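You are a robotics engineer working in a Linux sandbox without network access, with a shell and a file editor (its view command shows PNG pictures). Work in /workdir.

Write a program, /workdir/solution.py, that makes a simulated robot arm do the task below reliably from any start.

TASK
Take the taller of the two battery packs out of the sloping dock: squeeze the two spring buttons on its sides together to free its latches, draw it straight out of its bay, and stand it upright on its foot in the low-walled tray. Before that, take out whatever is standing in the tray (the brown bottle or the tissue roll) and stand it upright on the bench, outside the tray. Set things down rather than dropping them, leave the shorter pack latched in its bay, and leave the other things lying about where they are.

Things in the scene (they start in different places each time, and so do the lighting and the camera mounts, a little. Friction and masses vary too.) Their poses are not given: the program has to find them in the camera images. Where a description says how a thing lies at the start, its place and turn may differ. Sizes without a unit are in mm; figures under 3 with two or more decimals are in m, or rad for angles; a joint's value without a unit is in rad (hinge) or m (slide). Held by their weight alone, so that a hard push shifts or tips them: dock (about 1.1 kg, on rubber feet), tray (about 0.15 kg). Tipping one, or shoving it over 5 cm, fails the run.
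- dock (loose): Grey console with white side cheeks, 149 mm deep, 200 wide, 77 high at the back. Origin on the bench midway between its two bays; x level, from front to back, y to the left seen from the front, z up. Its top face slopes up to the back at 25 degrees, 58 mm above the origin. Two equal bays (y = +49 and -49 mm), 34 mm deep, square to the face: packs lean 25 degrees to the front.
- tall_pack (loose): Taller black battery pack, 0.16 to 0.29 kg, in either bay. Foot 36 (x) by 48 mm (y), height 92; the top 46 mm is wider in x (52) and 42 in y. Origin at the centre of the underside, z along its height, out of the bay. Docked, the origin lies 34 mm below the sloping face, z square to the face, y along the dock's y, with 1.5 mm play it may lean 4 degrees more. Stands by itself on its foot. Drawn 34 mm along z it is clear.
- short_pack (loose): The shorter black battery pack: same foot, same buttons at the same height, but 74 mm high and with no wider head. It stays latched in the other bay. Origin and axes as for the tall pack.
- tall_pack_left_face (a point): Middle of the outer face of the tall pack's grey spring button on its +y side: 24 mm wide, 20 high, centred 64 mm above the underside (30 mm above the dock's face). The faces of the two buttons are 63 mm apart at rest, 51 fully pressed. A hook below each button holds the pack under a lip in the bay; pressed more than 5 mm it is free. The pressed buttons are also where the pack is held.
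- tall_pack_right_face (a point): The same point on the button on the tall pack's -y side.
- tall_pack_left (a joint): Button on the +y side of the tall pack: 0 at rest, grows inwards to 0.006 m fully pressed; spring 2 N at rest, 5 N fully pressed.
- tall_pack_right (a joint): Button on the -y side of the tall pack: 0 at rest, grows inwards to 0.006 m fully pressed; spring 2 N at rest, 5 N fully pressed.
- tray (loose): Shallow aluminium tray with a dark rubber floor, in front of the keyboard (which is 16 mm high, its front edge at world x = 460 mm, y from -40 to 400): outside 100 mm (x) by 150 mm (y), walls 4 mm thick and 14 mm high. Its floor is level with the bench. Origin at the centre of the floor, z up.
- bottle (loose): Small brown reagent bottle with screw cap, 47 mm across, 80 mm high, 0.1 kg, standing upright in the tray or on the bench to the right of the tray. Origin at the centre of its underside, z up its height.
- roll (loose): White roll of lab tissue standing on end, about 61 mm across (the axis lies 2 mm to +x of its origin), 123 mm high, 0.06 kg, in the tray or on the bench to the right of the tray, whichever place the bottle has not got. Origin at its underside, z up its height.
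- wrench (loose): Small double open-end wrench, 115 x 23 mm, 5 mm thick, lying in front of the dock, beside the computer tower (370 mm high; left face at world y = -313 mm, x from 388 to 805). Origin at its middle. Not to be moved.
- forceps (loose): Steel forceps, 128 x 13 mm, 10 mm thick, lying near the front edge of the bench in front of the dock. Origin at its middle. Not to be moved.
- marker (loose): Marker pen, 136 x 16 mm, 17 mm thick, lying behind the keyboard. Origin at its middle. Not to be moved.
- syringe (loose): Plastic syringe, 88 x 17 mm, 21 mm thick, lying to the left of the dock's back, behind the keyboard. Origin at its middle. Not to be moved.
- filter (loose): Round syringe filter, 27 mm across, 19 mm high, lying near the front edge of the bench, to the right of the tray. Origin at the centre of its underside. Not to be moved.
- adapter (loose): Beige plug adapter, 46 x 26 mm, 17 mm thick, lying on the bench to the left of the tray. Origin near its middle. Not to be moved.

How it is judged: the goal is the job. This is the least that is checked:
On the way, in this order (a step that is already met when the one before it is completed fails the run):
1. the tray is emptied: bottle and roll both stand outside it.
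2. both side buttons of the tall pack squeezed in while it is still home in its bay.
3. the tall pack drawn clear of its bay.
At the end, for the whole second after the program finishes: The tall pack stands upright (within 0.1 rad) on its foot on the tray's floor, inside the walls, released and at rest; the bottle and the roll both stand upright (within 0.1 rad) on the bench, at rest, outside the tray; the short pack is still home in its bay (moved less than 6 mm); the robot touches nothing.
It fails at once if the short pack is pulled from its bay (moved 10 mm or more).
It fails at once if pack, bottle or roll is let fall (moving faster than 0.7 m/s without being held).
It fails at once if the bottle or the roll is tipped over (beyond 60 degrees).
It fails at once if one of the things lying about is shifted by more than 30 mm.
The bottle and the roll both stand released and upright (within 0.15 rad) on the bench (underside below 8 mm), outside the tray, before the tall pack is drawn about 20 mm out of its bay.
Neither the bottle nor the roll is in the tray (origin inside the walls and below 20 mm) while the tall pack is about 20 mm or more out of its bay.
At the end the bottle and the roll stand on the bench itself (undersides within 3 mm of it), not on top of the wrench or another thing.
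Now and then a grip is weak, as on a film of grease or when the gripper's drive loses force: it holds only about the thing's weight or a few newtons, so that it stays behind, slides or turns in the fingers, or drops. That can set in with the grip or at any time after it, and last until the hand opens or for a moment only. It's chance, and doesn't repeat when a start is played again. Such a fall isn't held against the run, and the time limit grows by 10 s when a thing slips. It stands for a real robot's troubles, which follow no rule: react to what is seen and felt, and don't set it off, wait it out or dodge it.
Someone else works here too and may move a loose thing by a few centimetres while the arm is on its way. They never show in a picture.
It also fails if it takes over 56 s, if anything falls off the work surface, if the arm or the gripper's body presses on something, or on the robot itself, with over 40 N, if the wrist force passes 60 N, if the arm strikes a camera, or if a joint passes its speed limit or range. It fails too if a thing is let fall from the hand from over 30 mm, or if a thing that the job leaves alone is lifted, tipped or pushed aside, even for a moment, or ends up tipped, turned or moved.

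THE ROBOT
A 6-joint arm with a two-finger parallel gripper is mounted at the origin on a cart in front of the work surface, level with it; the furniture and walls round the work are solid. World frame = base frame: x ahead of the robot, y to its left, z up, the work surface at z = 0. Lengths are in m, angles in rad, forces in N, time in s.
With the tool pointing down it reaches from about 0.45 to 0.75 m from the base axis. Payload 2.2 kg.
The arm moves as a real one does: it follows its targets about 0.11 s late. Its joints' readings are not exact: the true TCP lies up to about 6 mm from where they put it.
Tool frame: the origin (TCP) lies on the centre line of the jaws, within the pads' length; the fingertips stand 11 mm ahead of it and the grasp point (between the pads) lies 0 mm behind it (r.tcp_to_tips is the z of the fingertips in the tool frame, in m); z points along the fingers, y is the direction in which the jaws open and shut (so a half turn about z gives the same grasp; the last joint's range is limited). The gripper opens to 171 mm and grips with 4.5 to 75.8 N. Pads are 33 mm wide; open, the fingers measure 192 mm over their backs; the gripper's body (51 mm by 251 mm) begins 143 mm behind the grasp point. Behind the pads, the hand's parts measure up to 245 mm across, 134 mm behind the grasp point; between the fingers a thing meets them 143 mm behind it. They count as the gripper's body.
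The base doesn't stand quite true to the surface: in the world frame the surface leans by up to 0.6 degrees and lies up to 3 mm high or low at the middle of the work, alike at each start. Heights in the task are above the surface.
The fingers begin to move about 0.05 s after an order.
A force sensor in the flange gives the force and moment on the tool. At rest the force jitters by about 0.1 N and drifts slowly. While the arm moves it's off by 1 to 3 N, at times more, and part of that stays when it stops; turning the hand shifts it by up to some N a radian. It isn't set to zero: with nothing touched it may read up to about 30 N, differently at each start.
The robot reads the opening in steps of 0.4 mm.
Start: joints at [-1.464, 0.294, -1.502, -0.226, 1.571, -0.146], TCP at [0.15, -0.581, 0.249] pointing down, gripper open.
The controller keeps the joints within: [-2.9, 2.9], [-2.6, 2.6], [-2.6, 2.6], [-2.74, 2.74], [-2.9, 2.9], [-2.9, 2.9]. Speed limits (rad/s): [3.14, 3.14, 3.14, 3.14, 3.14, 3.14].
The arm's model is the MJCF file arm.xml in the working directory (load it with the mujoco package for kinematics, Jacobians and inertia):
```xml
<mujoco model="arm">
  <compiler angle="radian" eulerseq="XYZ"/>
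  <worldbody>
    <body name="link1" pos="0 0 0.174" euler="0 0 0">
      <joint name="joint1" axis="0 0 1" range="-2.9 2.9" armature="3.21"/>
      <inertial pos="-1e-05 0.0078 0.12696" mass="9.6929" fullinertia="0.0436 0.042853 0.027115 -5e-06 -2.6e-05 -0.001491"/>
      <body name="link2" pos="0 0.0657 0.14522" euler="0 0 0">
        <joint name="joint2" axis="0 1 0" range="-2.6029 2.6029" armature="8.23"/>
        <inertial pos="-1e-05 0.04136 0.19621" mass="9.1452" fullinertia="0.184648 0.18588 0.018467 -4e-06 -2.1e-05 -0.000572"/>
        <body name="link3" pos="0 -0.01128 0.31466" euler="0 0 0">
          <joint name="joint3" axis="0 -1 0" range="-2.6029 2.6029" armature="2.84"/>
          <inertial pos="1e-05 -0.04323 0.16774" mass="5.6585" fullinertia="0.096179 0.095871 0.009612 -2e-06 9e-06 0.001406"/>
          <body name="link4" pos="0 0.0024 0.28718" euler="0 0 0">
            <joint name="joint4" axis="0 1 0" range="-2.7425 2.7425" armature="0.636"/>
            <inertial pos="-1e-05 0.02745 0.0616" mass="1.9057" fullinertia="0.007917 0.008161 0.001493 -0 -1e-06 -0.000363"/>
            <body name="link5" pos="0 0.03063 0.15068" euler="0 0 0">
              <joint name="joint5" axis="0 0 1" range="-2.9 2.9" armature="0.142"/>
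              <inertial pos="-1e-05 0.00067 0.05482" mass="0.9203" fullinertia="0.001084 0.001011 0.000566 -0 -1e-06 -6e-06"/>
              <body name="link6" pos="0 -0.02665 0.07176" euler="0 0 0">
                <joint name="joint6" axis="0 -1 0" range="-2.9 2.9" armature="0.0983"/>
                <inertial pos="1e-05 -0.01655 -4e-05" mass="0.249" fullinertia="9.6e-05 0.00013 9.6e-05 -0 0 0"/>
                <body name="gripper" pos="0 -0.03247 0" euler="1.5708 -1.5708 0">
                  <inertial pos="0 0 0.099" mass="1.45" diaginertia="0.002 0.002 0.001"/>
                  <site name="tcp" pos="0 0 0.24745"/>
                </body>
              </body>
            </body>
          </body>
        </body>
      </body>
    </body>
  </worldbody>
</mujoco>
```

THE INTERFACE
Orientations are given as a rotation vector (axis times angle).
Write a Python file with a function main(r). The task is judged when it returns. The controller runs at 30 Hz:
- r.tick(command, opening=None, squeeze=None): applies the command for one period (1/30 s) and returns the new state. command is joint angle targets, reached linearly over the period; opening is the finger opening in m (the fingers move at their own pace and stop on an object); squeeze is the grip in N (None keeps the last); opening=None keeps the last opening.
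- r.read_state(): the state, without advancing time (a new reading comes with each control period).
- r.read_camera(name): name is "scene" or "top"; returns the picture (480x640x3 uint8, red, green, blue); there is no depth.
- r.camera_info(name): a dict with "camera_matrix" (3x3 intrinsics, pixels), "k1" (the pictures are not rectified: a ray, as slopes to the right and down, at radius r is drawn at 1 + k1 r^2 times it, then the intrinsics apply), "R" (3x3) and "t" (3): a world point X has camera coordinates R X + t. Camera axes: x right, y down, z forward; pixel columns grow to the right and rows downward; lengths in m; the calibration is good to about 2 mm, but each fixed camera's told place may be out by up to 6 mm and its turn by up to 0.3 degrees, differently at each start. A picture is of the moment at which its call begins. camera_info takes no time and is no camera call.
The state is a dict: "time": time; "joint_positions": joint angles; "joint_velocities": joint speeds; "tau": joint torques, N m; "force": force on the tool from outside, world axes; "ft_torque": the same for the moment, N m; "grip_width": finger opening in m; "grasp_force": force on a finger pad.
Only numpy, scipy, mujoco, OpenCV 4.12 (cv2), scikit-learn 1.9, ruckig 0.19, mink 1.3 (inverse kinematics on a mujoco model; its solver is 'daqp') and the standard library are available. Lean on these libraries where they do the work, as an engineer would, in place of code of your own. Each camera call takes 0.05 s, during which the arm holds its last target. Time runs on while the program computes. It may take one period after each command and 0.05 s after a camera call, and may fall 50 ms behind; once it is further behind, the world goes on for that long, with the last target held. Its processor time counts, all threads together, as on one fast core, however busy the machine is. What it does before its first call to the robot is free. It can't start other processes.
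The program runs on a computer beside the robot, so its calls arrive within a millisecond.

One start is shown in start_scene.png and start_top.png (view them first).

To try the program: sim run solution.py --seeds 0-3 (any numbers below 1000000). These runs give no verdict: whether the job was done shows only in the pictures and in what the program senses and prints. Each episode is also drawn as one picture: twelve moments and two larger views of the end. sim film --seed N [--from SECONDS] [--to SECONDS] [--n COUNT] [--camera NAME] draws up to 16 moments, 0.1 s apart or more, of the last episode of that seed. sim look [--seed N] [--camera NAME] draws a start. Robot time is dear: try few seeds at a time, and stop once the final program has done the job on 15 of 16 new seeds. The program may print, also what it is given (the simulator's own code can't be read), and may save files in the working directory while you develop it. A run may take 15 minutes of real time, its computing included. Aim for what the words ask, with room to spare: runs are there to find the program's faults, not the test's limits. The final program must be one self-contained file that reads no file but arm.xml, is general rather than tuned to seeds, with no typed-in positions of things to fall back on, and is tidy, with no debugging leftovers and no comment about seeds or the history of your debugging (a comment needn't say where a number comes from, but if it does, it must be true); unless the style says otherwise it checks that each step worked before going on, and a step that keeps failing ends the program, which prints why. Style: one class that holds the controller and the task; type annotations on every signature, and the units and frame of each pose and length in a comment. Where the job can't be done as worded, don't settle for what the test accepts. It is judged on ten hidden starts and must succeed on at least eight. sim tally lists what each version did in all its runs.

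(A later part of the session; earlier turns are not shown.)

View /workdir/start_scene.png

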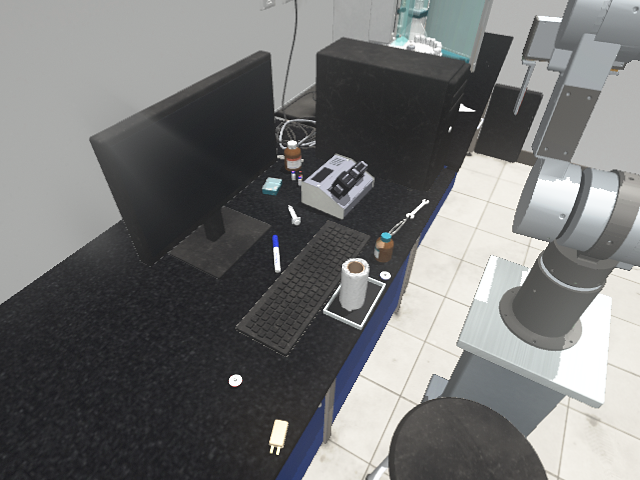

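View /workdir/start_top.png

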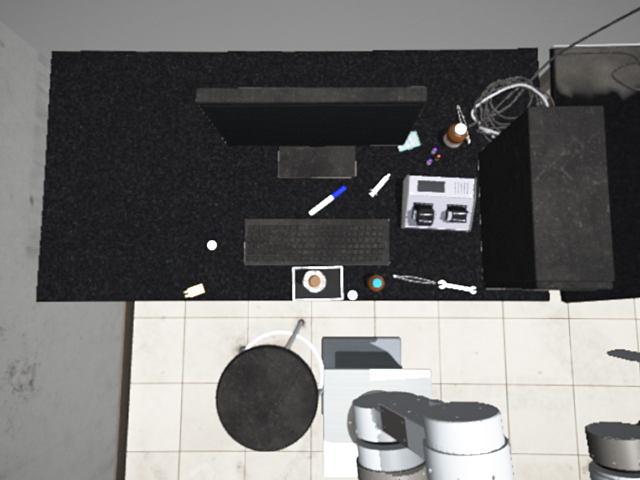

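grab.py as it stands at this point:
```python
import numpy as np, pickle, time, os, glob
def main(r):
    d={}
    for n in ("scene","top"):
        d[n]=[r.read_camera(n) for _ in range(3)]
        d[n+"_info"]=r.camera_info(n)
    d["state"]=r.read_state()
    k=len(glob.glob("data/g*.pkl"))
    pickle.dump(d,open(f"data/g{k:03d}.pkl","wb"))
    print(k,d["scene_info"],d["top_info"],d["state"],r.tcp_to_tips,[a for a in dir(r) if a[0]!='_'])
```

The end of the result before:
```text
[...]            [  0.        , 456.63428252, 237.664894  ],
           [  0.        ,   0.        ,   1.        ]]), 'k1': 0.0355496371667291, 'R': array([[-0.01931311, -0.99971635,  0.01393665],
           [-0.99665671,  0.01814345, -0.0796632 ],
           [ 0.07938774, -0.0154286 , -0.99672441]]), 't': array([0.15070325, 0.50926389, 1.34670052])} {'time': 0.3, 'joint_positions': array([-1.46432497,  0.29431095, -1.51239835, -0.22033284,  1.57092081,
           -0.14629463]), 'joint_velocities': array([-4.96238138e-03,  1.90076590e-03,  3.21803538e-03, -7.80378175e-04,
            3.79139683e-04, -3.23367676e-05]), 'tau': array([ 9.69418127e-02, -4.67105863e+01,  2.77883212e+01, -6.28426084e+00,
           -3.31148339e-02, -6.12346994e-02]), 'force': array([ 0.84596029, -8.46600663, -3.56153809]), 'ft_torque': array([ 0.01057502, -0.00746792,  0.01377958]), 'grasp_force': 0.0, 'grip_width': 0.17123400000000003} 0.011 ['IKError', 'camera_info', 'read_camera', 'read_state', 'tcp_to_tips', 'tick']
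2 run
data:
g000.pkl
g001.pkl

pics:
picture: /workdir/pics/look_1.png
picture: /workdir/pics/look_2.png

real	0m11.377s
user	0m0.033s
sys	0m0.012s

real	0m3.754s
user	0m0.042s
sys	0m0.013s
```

```bash
cd /workdir; cat > grab.py <<'E'
import numpy as np, pickle
def main(r):
    d={}
    for n in ("scene","top"):
        d[n]=[r.read_camera(n) for _ in range(2)]
        d[n+"_info"]=r.camera_info(n)
    d["state"]=r.read_state()
    k="%05d"%int(abs(d["top_info"]["t"][1])*1e5)
    pickle.dump(d,open(f"data/s{k}.pkl","wb"))
    print(k)
E
time sim run grab.py --seeds 2-11 | grep -v peaks; ls data
cat > v.py <<'E'
import pickle,glob,cv2,numpy as np
fs=sorted(glob.glob('data/*.pkl'))
def proj(I,X):
    c=np.atleast_2d(X)@I['R'].T+I['t'];s=c[:,:2]/c[:,2:];s=s*(1+I['k1']*(s**2).sum(1,keepdims=True));K=I['camera_matrix'];return s*K[0,0]+K[:2,2]
T=[];S=[]
for f in fs:
    d=pickle.load(open(f,'rb'))
    print(f,-d['top_info']['R'].T@d['top_info']['t'],-d['scene_info']['R'].T@d['scene_info']['t'], np.abs(d['top'][0].astype(int)-d['top'][1]).mean())
    xs=np.arange(.8,.3,-.001);ys=np.arange(.5,-.36,-.001)
    X=np.stack([*np.meshgrid(xs,ys,indexing='ij'),np.zeros((len(xs),len(ys)))],-1)
    m=proj(d['top_info'],X.reshape(-1,3)).reshape(len(xs),len(ys),2).astype('f4')
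    T.append(cv2.remap(d['top'][0],m[...,0],m[...,1],cv2.INTER_CUBIC))
    S.append(cv2.resize(d['scene'][0][120:360,230:470],None,fx=2.5,fy=2.5,interpolation=cv2.INTER_CUBIC))
g=lambda im:(255*(im/255.)**.6).astype('u1')[...,::-1]
for k in range(2):
    cv2.imwrite(f'pics/T{k}.png',g(np.vstack([np.hstack(T[k*6+i*2:k*6+i*2+2]) for i in range(3)])))
    cv2.imwrite(f'pics/S{k}.png',g(np.vstack([np.hstack(S[k*6+i*3:k*6+i*3+3]) for i in range(2)])))
E
python v.py
```

View /workdir/pics/T0.png

View /workdir/pics/S0.png

```text
seed 2: ran (1.5 s)
  printed:
    52532
seed 3: ran (1.5 s)
  printed:
    52387
seed 4: ran (1.5 s)
  printed:
    54482
seed 5: ran (1.5 s)
  printed:
    53224
seed 6: ran (1.5 s)
  printed:
    52696
seed 7: ran (1.5 s)
  printed:
    52041
seed 8: ran (1.5 s)
  printed:
    53445
seed 9: ran (1.5 s)
  printed:
    53834
seed 10: ran (1.5 s)
  printed:
    52428
seed 11: ran (1.5 s)
  printed:
    54764
10 run
g000.pkl
g001.pkl
s52041.pkl
s52387.pkl
s52428.pkl
s52532.pkl
s52696.pkl
s53224.pkl
s53445.pkl
s53834.pkl
s54482.pkl
s54764.pkl
data/g000.pkl [0.40356031 0.1621984  1.38075857] [0.1966144  0.77753253 0.76651174] 1.198564453125
data/g001.pkl [0.40376331 0.17292848 1.38514802] [0.18045558 0.75912433 0.76393063] 1.1494379340277778
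data/s52041.pkl [0.4048958  0.17109452 1.37740667] [0.16653975 0.76576507 0.76075994] 1.2147873263888889
data/s52387.pkl [0.40497103 0.15445971 1.40462112] [0.18528361 0.77061454 0.7767078 ] 1.1580653211805556
data/s52428.pkl [0.39263918 0.15713666 1.41111932] [0.16729701 0.78026824 0.76255967] 1.1448990885416668
data/s52532.pkl [0.3896971  0.15493073 1.40962878] [0.17575045 0.75890073 0.7725032 ] 1.2136078559027779
data/s52696.pkl [0.38782057 0.14211122 1.40836912] [0.19806359 0.78722183 0.78911358] 1.1584993489583333
data/s53224.pkl [0.38004519 0.16082598 1.407268  ] [0.1873529  0.78679443 0.76498373] 1.187439236111111
data/s53445.pkl [0.37895512 0.16720654 1.39906185] [0.16549001 0.77876413 0.78384134] 1.1979698350694445
data/s53834.pkl [0.37765938 0.15601166 1.40454565] [0.17699096 0.79130416 0.76420145] 1.1988628472222222
data/s54482.pkl [0.40576625 0.16037497 1.37738269] [0.19171824 0.78152594 0.78810932] 1.1886447482638889
data/s54764.pkl [0.38109737 0.15909304 1.37861185] [0.16766164 0.78304772 0.78457752] 1.2113422309027777

real	0m25.215s
user	0m0.049s
sys	0m0.009s
```

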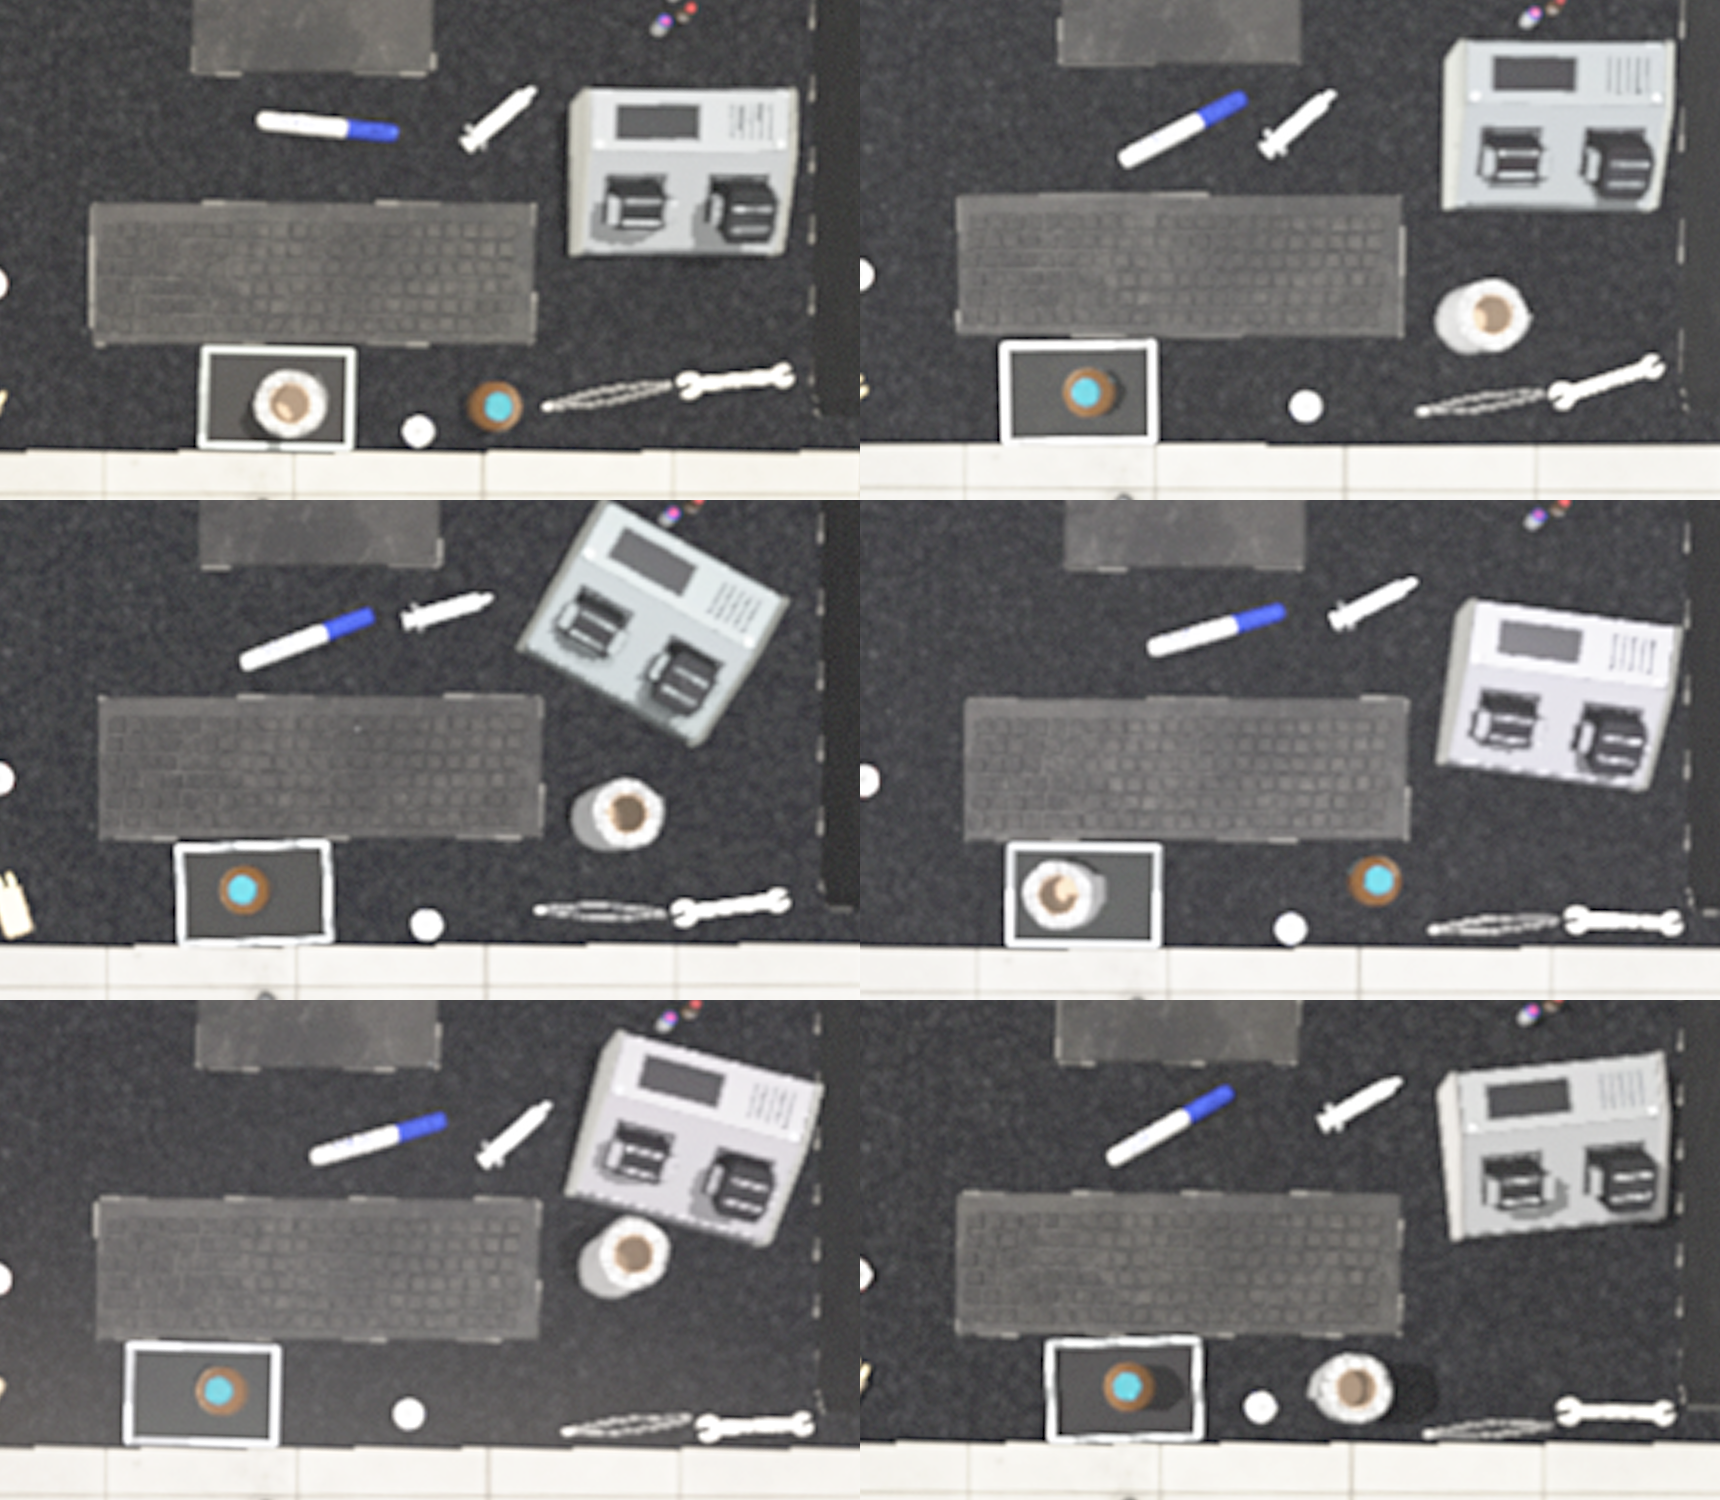

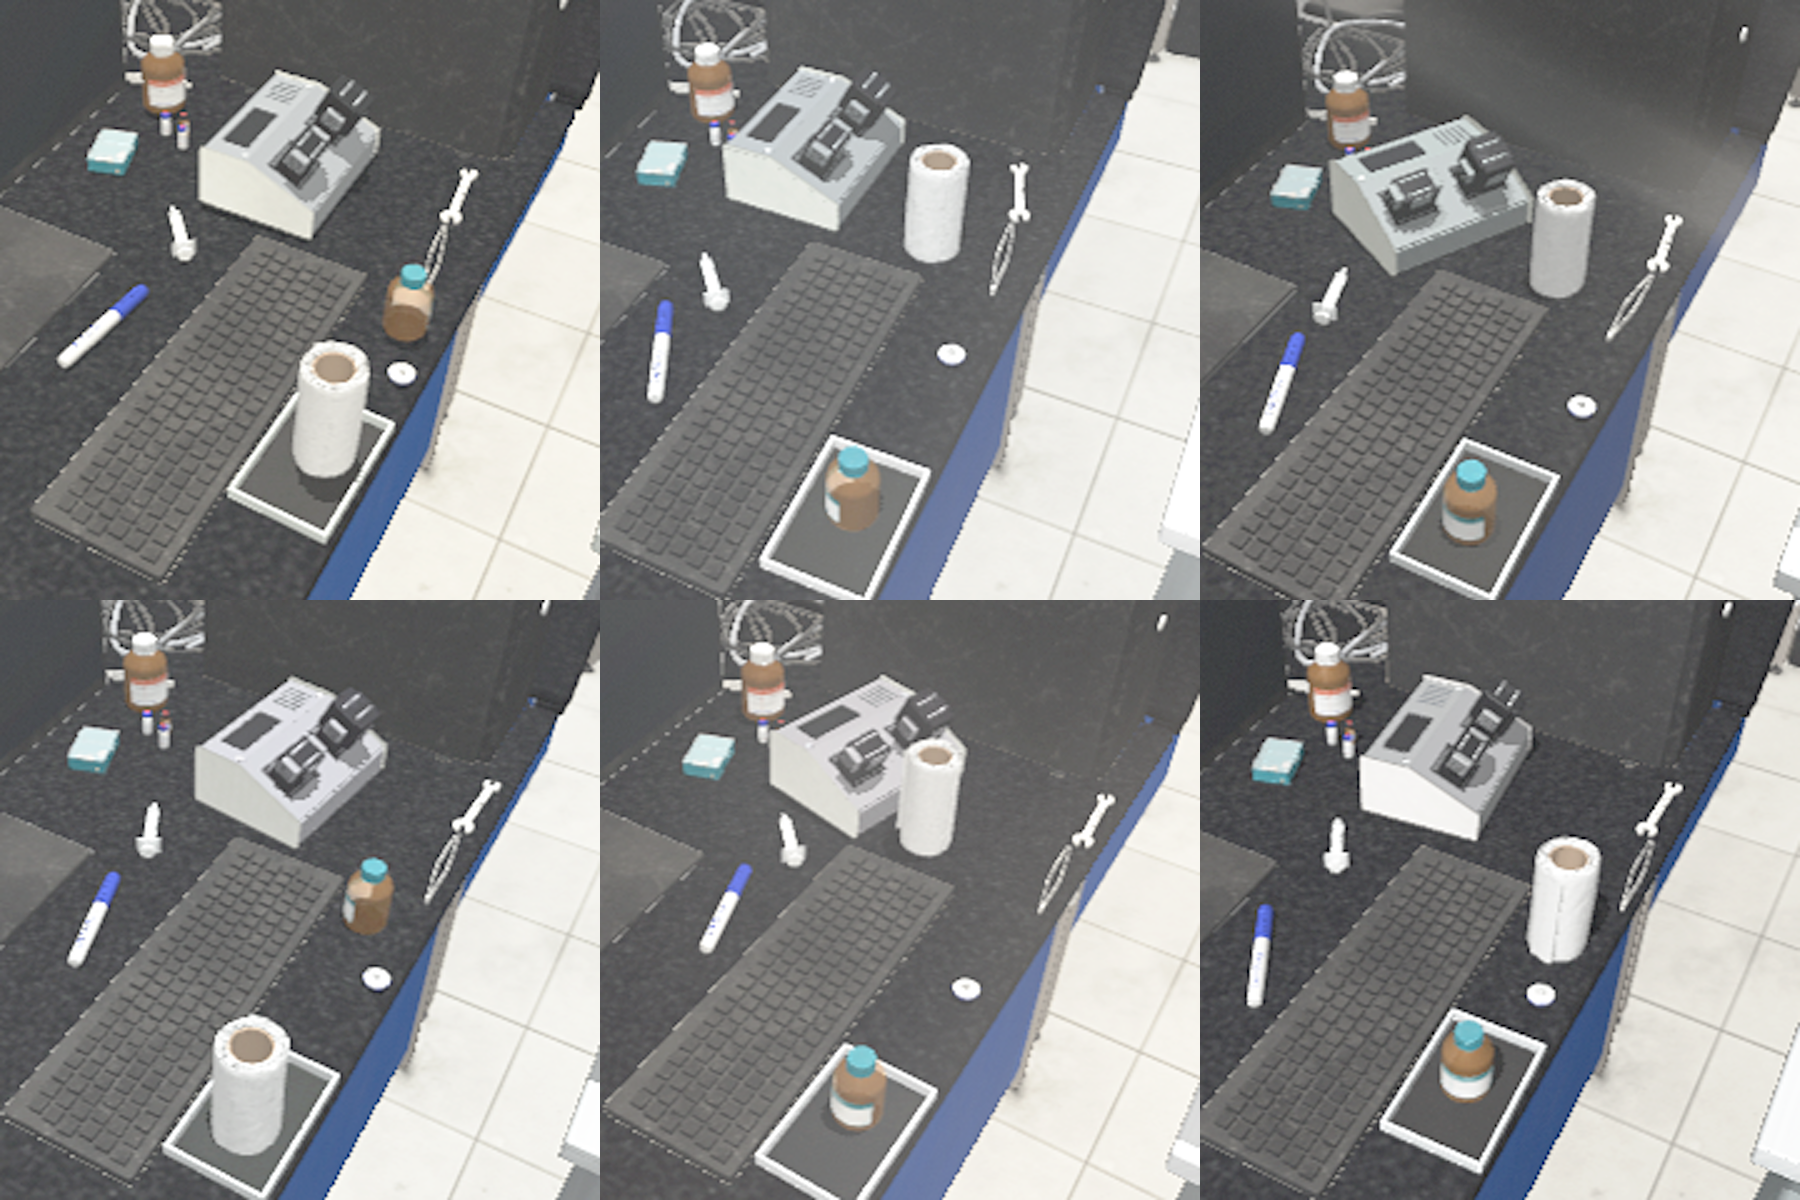

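View /workdir/pics/T1.png

View /workdir/pics/S1.png

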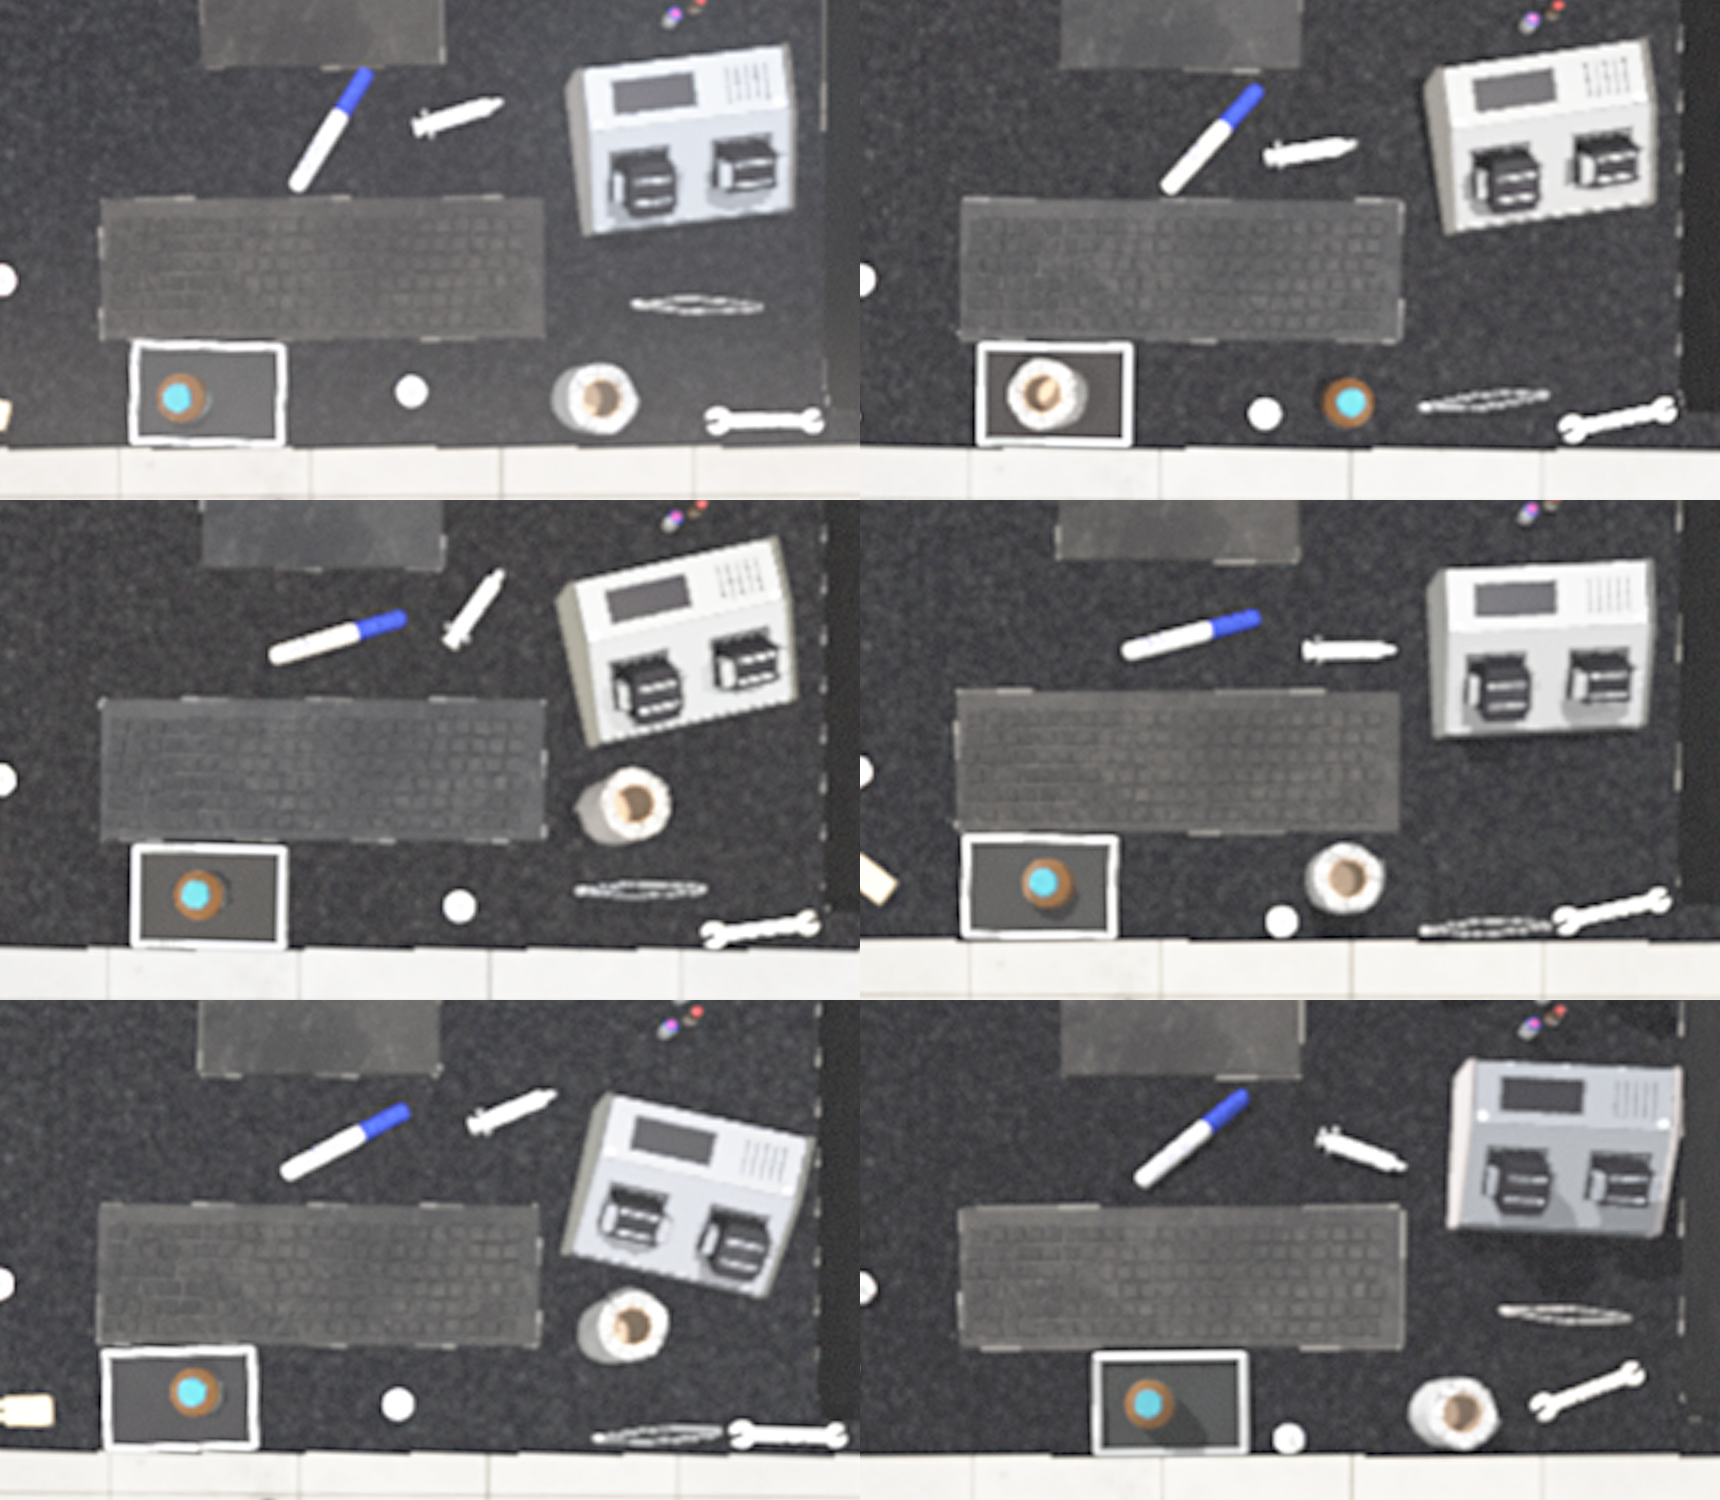

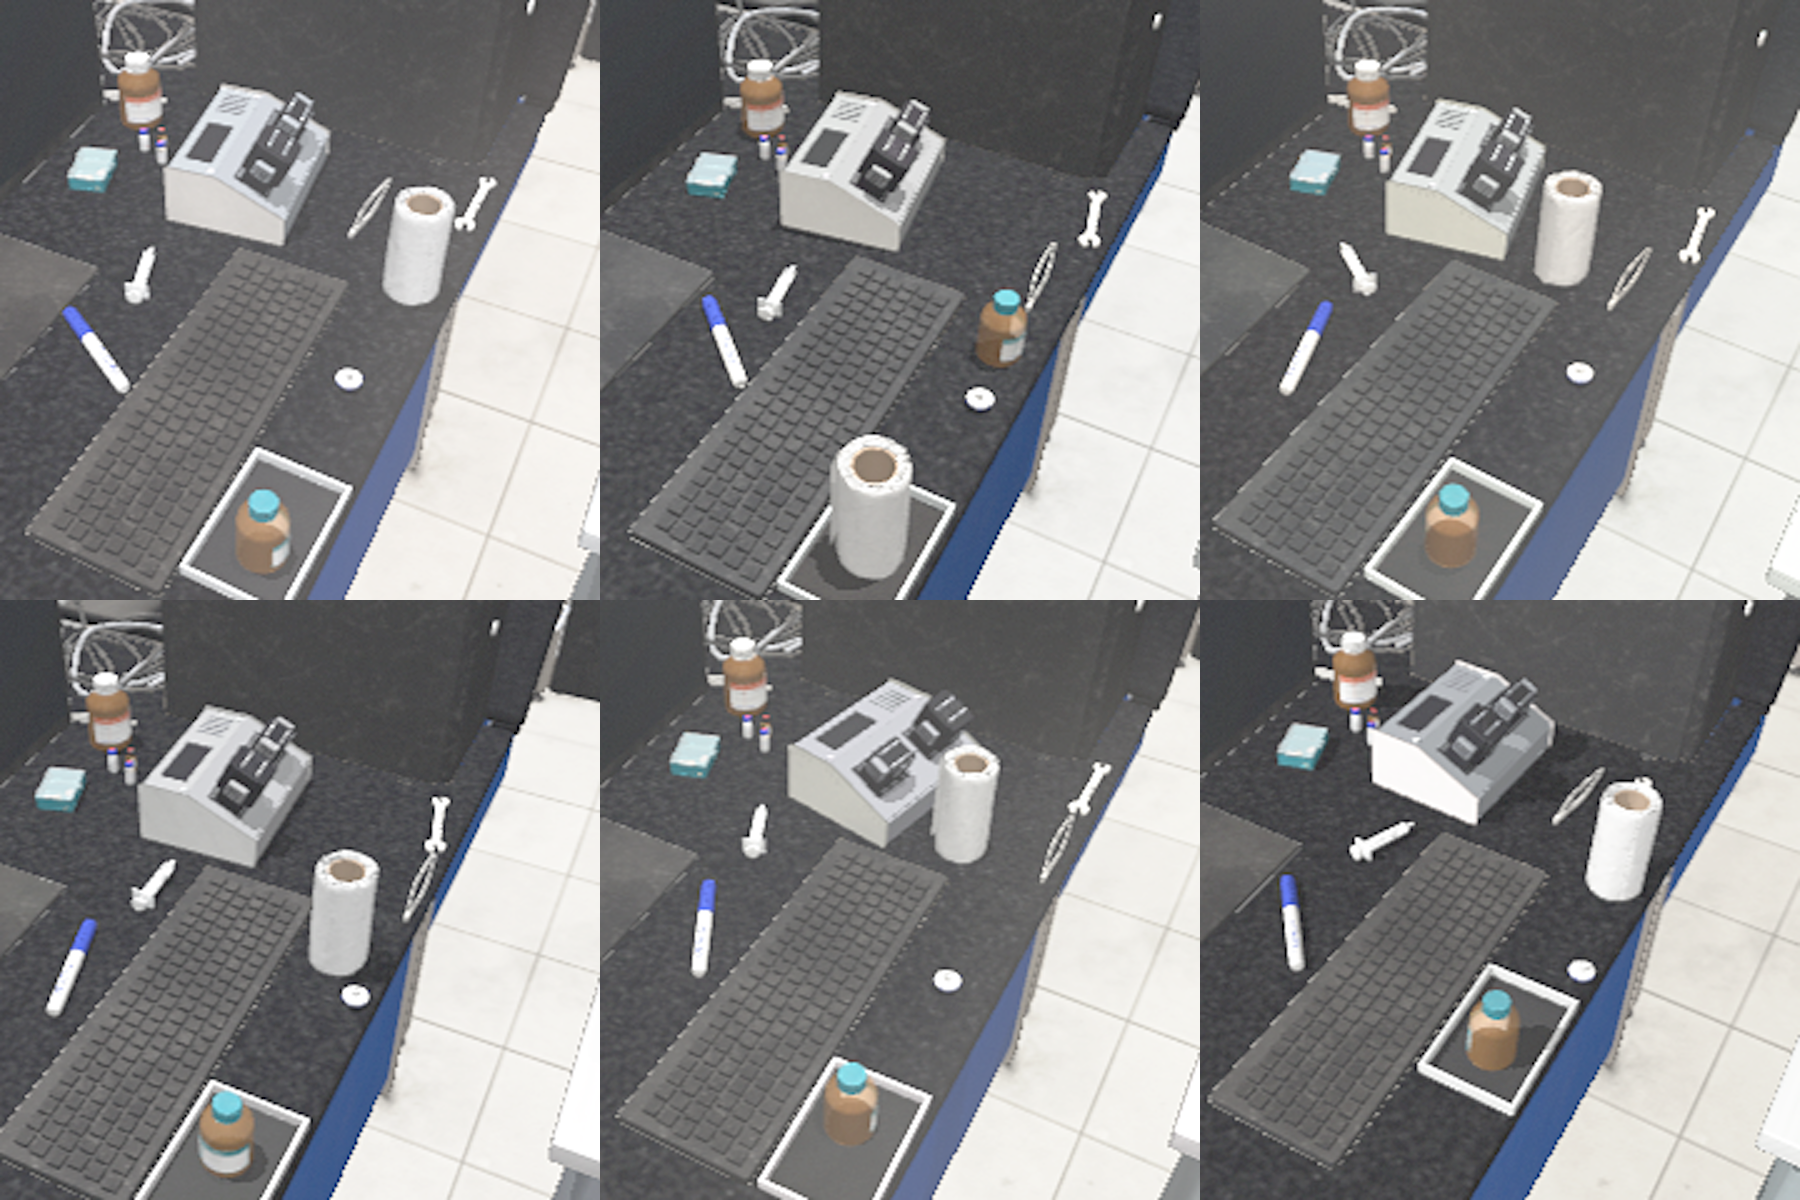

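```bash
cd /workdir; cat > lib0.py <<'E'
import numpy as np, mujoco, pickle, time
from scipy.spatial.transform import Rotation as Rot
m=mujoco.MjModel.from_xml_path('arm.xml'); d=mujoco.MjData(m)
def fk(q):
    d.qpos[:]=q; mujoco.mj_kinematics(m,d); return d.site_xpos[0].copy(), d.site_xmat[0].reshape(3,3).copy()
def ik(p,R,q):
    q=np.array(q,float);J=np.zeros((6,6))
    for _ in range(100):
        p0,R0=fk(q); e=np.r_[p-p0,Rot.from_matrix(R@R0.T).as_rotvec()]
        if np.abs(e).max()<1e-6:break
        mujoco.mj_comPos(m,d);mujoco.mj_jacSite(m,d,J[:3],J[3:],0)
        dq=np.linalg.solve(J.T@J+1e-6*np.eye(6),J.T@e); q+=dq*min(1,.3/np.abs(dq).max())
    return q
def down(yaw): return Rot.from_euler('z',yaw).as_matrix()@np.diag([-1.,1,-1])
def proj(I,X):
    c=np.atleast_2d(X)@I['R'].T+I['t'];s=c[:,:2]/c[:,2:];s=s*(1+I['k1']*(s**2).sum(1,keepdims=True));K=I['camera_matrix'];return s*K[0,0]+K[:2,2]
E
cat > t.py <<'E'
from lib0 import *
np.set_printoptions(precision=3,suppress=True)
q0=[-1.464, 0.294, -1.502, -0.226, 1.571, -0.146]
print(fk(q0)); print(fk([-1.46431835,  0.29430899, -1.51239904, -0.2203296 ,  1.57092   ,-0.14630021]))
for p,y in [((.1,-.48,.47),-1.3),((.48,0,.47),0),((.5,.2,.2),0),((.405,.14,.05),0),((.405,.32,.05),0),((.58,.46,.05),0),((.6,-.2,.085),0)]:
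    q=ik(np.array(p),down(y),q0); q0=q; print(p,q); print('   ',d.xpos[3:7].ravel())
E
python t.py
```

```text
(array([ 0.15 , -0.581,  0.25 ]), array([[ 0.25 , -0.968,  0.   ],
       [-0.968, -0.25 , -0.001],
       [ 0.001, -0.   , -1.   ]]))
(array([ 0.149, -0.576,  0.243]), array([[ 0.25 , -0.968, -0.002],
       [-0.968, -0.25 ,  0.016],
       [-0.015, -0.002, -1.   ]]))
(0.1, -0.48, 0.47) [-1.545  0.035 -1.015  0.521  1.571  2.897]
    [ 0.055 -0.009  0.634  0.064 -0.258  0.777  0.098 -0.408  0.777  0.1
 -0.48   0.75 ]
(0.48, 0, 0.47) [-0.183  0.001 -1.05   0.52   1.571  2.958]
    [ 0.01   0.053  0.634  0.256  0.01   0.777  0.409  0.013  0.777  0.48
 -0.     0.75 ]
(0.5, 0.2, 0.2) [ 0.217  0.158 -1.857 -0.444  1.571  3.359]
    [0.037 0.064 0.63  0.289 0.122 0.507 0.43  0.185 0.507 0.5   0.2   0.48 ]
(0.405, 0.14, 0.05) [ 0.127  0.279 -2.468 -1.176  1.571  3.269]
    [0.079 0.065 0.622 0.188 0.081 0.357 0.334 0.131 0.357 0.405 0.14  0.33 ]
(0.405, 0.32, 0.05) [ 0.498  0.452 -2.145 -1.026  1.571  3.64 ]
    [0.095 0.114 0.602 0.224 0.187 0.357 0.342 0.286 0.357 0.405 0.32  0.33 ]
(0.58, 0.46, 0.05) [ 0.552  0.978 -1.095 -0.503  1.571  3.694]
    [0.194 0.183 0.495 0.407 0.317 0.357 0.519 0.422 0.357 0.58  0.46  0.33 ]
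(0.6, -0.2, 0.085) [-0.46   0.621 -1.643 -0.693  1.571  2.681]
    [ 0.188 -0.033  0.575  0.387 -0.129  0.392  0.536 -0.168  0.392  0.6
 -0.2    0.365]
```

```bash
cd /workdir; sed -i 's/np.diag(\[-1.,1,-1\])/np.diag([1.,-1,-1])/' lib0.py; cat lib0.py > ex1.py; cat >> ex1.py <<'E'
def main(r):
    log=[];shots=[]
    q=np.array(r.read_state()['joint_positions'])
    def go(q1,T,op=None):
        nonlocal q
        n=int(T*30)
        for i in range(1,n+1):
            s=i/n;s=s**3*(10-15*s+6*s*s)
            c=q+(q1-q)*s; st=r.tick(c,opening=op,squeeze=20); st['cmd']=c; log.append(st)
        q=q1
    def shot():
        go(q,.5)
        shots.append(dict(state=r.read_state(),scene=r.read_camera('scene'),top=r.read_camera('top')))
    shot()
    go(ik(np.array([.12,-.47,.47]),down(-1.3),q),1.3)
    go(ik(np.array([.48,0.1,.47]),down(0),q),1.8)
    go(ik(np.array([.5,0.15,.2]),down(0),q),1.3); shot()
    go(ik(np.array([.5,0.15,.2]),down(1.0),q),1.); shot()
    go(q,1.,0.085); shot()
    go(q,1.,0.0); shot()
    go(ik(np.array([.5,0.35,.2]),down(1.1),q),1.,.085); shot()
    go(ik(np.array([.55,-.12,.2]),down(0)@Rot.from_euler('y',.436).as_matrix(),q),2.,.085); shot()
    go(ik(np.array([.55,-.10,.2]),down(0),q),1.,.085); shot()
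    pickle.dump(dict(log=log,shots=shots,scene_info=r.camera_info('scene'),top_info=r.camera_info('top')),open('data/ex1.pk','wb'))
E
sim run ex1.py --seeds 0
cat > t.py <<'E'
from lib0 import *
import cv2
D=pickle.load(open('data/ex1.pk','rb'))
o=[]
for s in D['shots'][1:]:
    p,R=fk(s['state']['joint_positions']);w=s['state']['grip_width'];print(p,R[:,2],w)
    row=[]
    for c in('scene','top'):
        im=s[c].copy()
        row.append(im)
    o.append(np.hstack(row))
cv2.imwrite('pics/a.png',np.vstack(o[:3])[...,::-1]);cv2.imwrite('pics/b.png',np.vstack(o[3:])[...,::-1])
E
python t.py
```

View /workdir/pics/a.png

View /workdir/pics/b.png

```text
seed 0: ran (17.5 s)
  peaks (forces smoothed over 0.04 s; joint_speed as a share of its limit): {'wrist_N': 2.32, 'joint_speed': 0.58}
seed 0 drawn, picture: /workdir/pics/film_13_0.png
1 run
[0.50016616 0.14992353 0.20008047] [ 9.68746581e-05 -8.32909682e-05 -9.99999992e-01] 0.17123400000000003
[0.49995706 0.14995873 0.19993612] [-1.36987194e-04 -1.20612543e-04 -9.99999983e-01] 0.17123400000000003
[0.50000878 0.14998946 0.2000356 ] [ 1.18784151e-04 -6.00352239e-06 -9.99999993e-01] 0.08505
[0.50001175 0.14999161 0.20003872] [ 1.26134000e-04 -3.37857589e-06 -9.99999992e-01] 0.000378
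[0.50012787 0.34968141 0.19990189] [-1.40198974e-04 -6.37101786e-05 -9.99999988e-01] 0.08505
[ 0.55019019 -0.11982609  0.20042002] [ 4.22939109e-01 -1.33464110e-04 -9.06158095e-01] 0.08505
[ 0.54964016 -0.09996651  0.19910332] [-1.44537916e-03  7.07103866e-04 -9.99998705e-01] 0.08505
```

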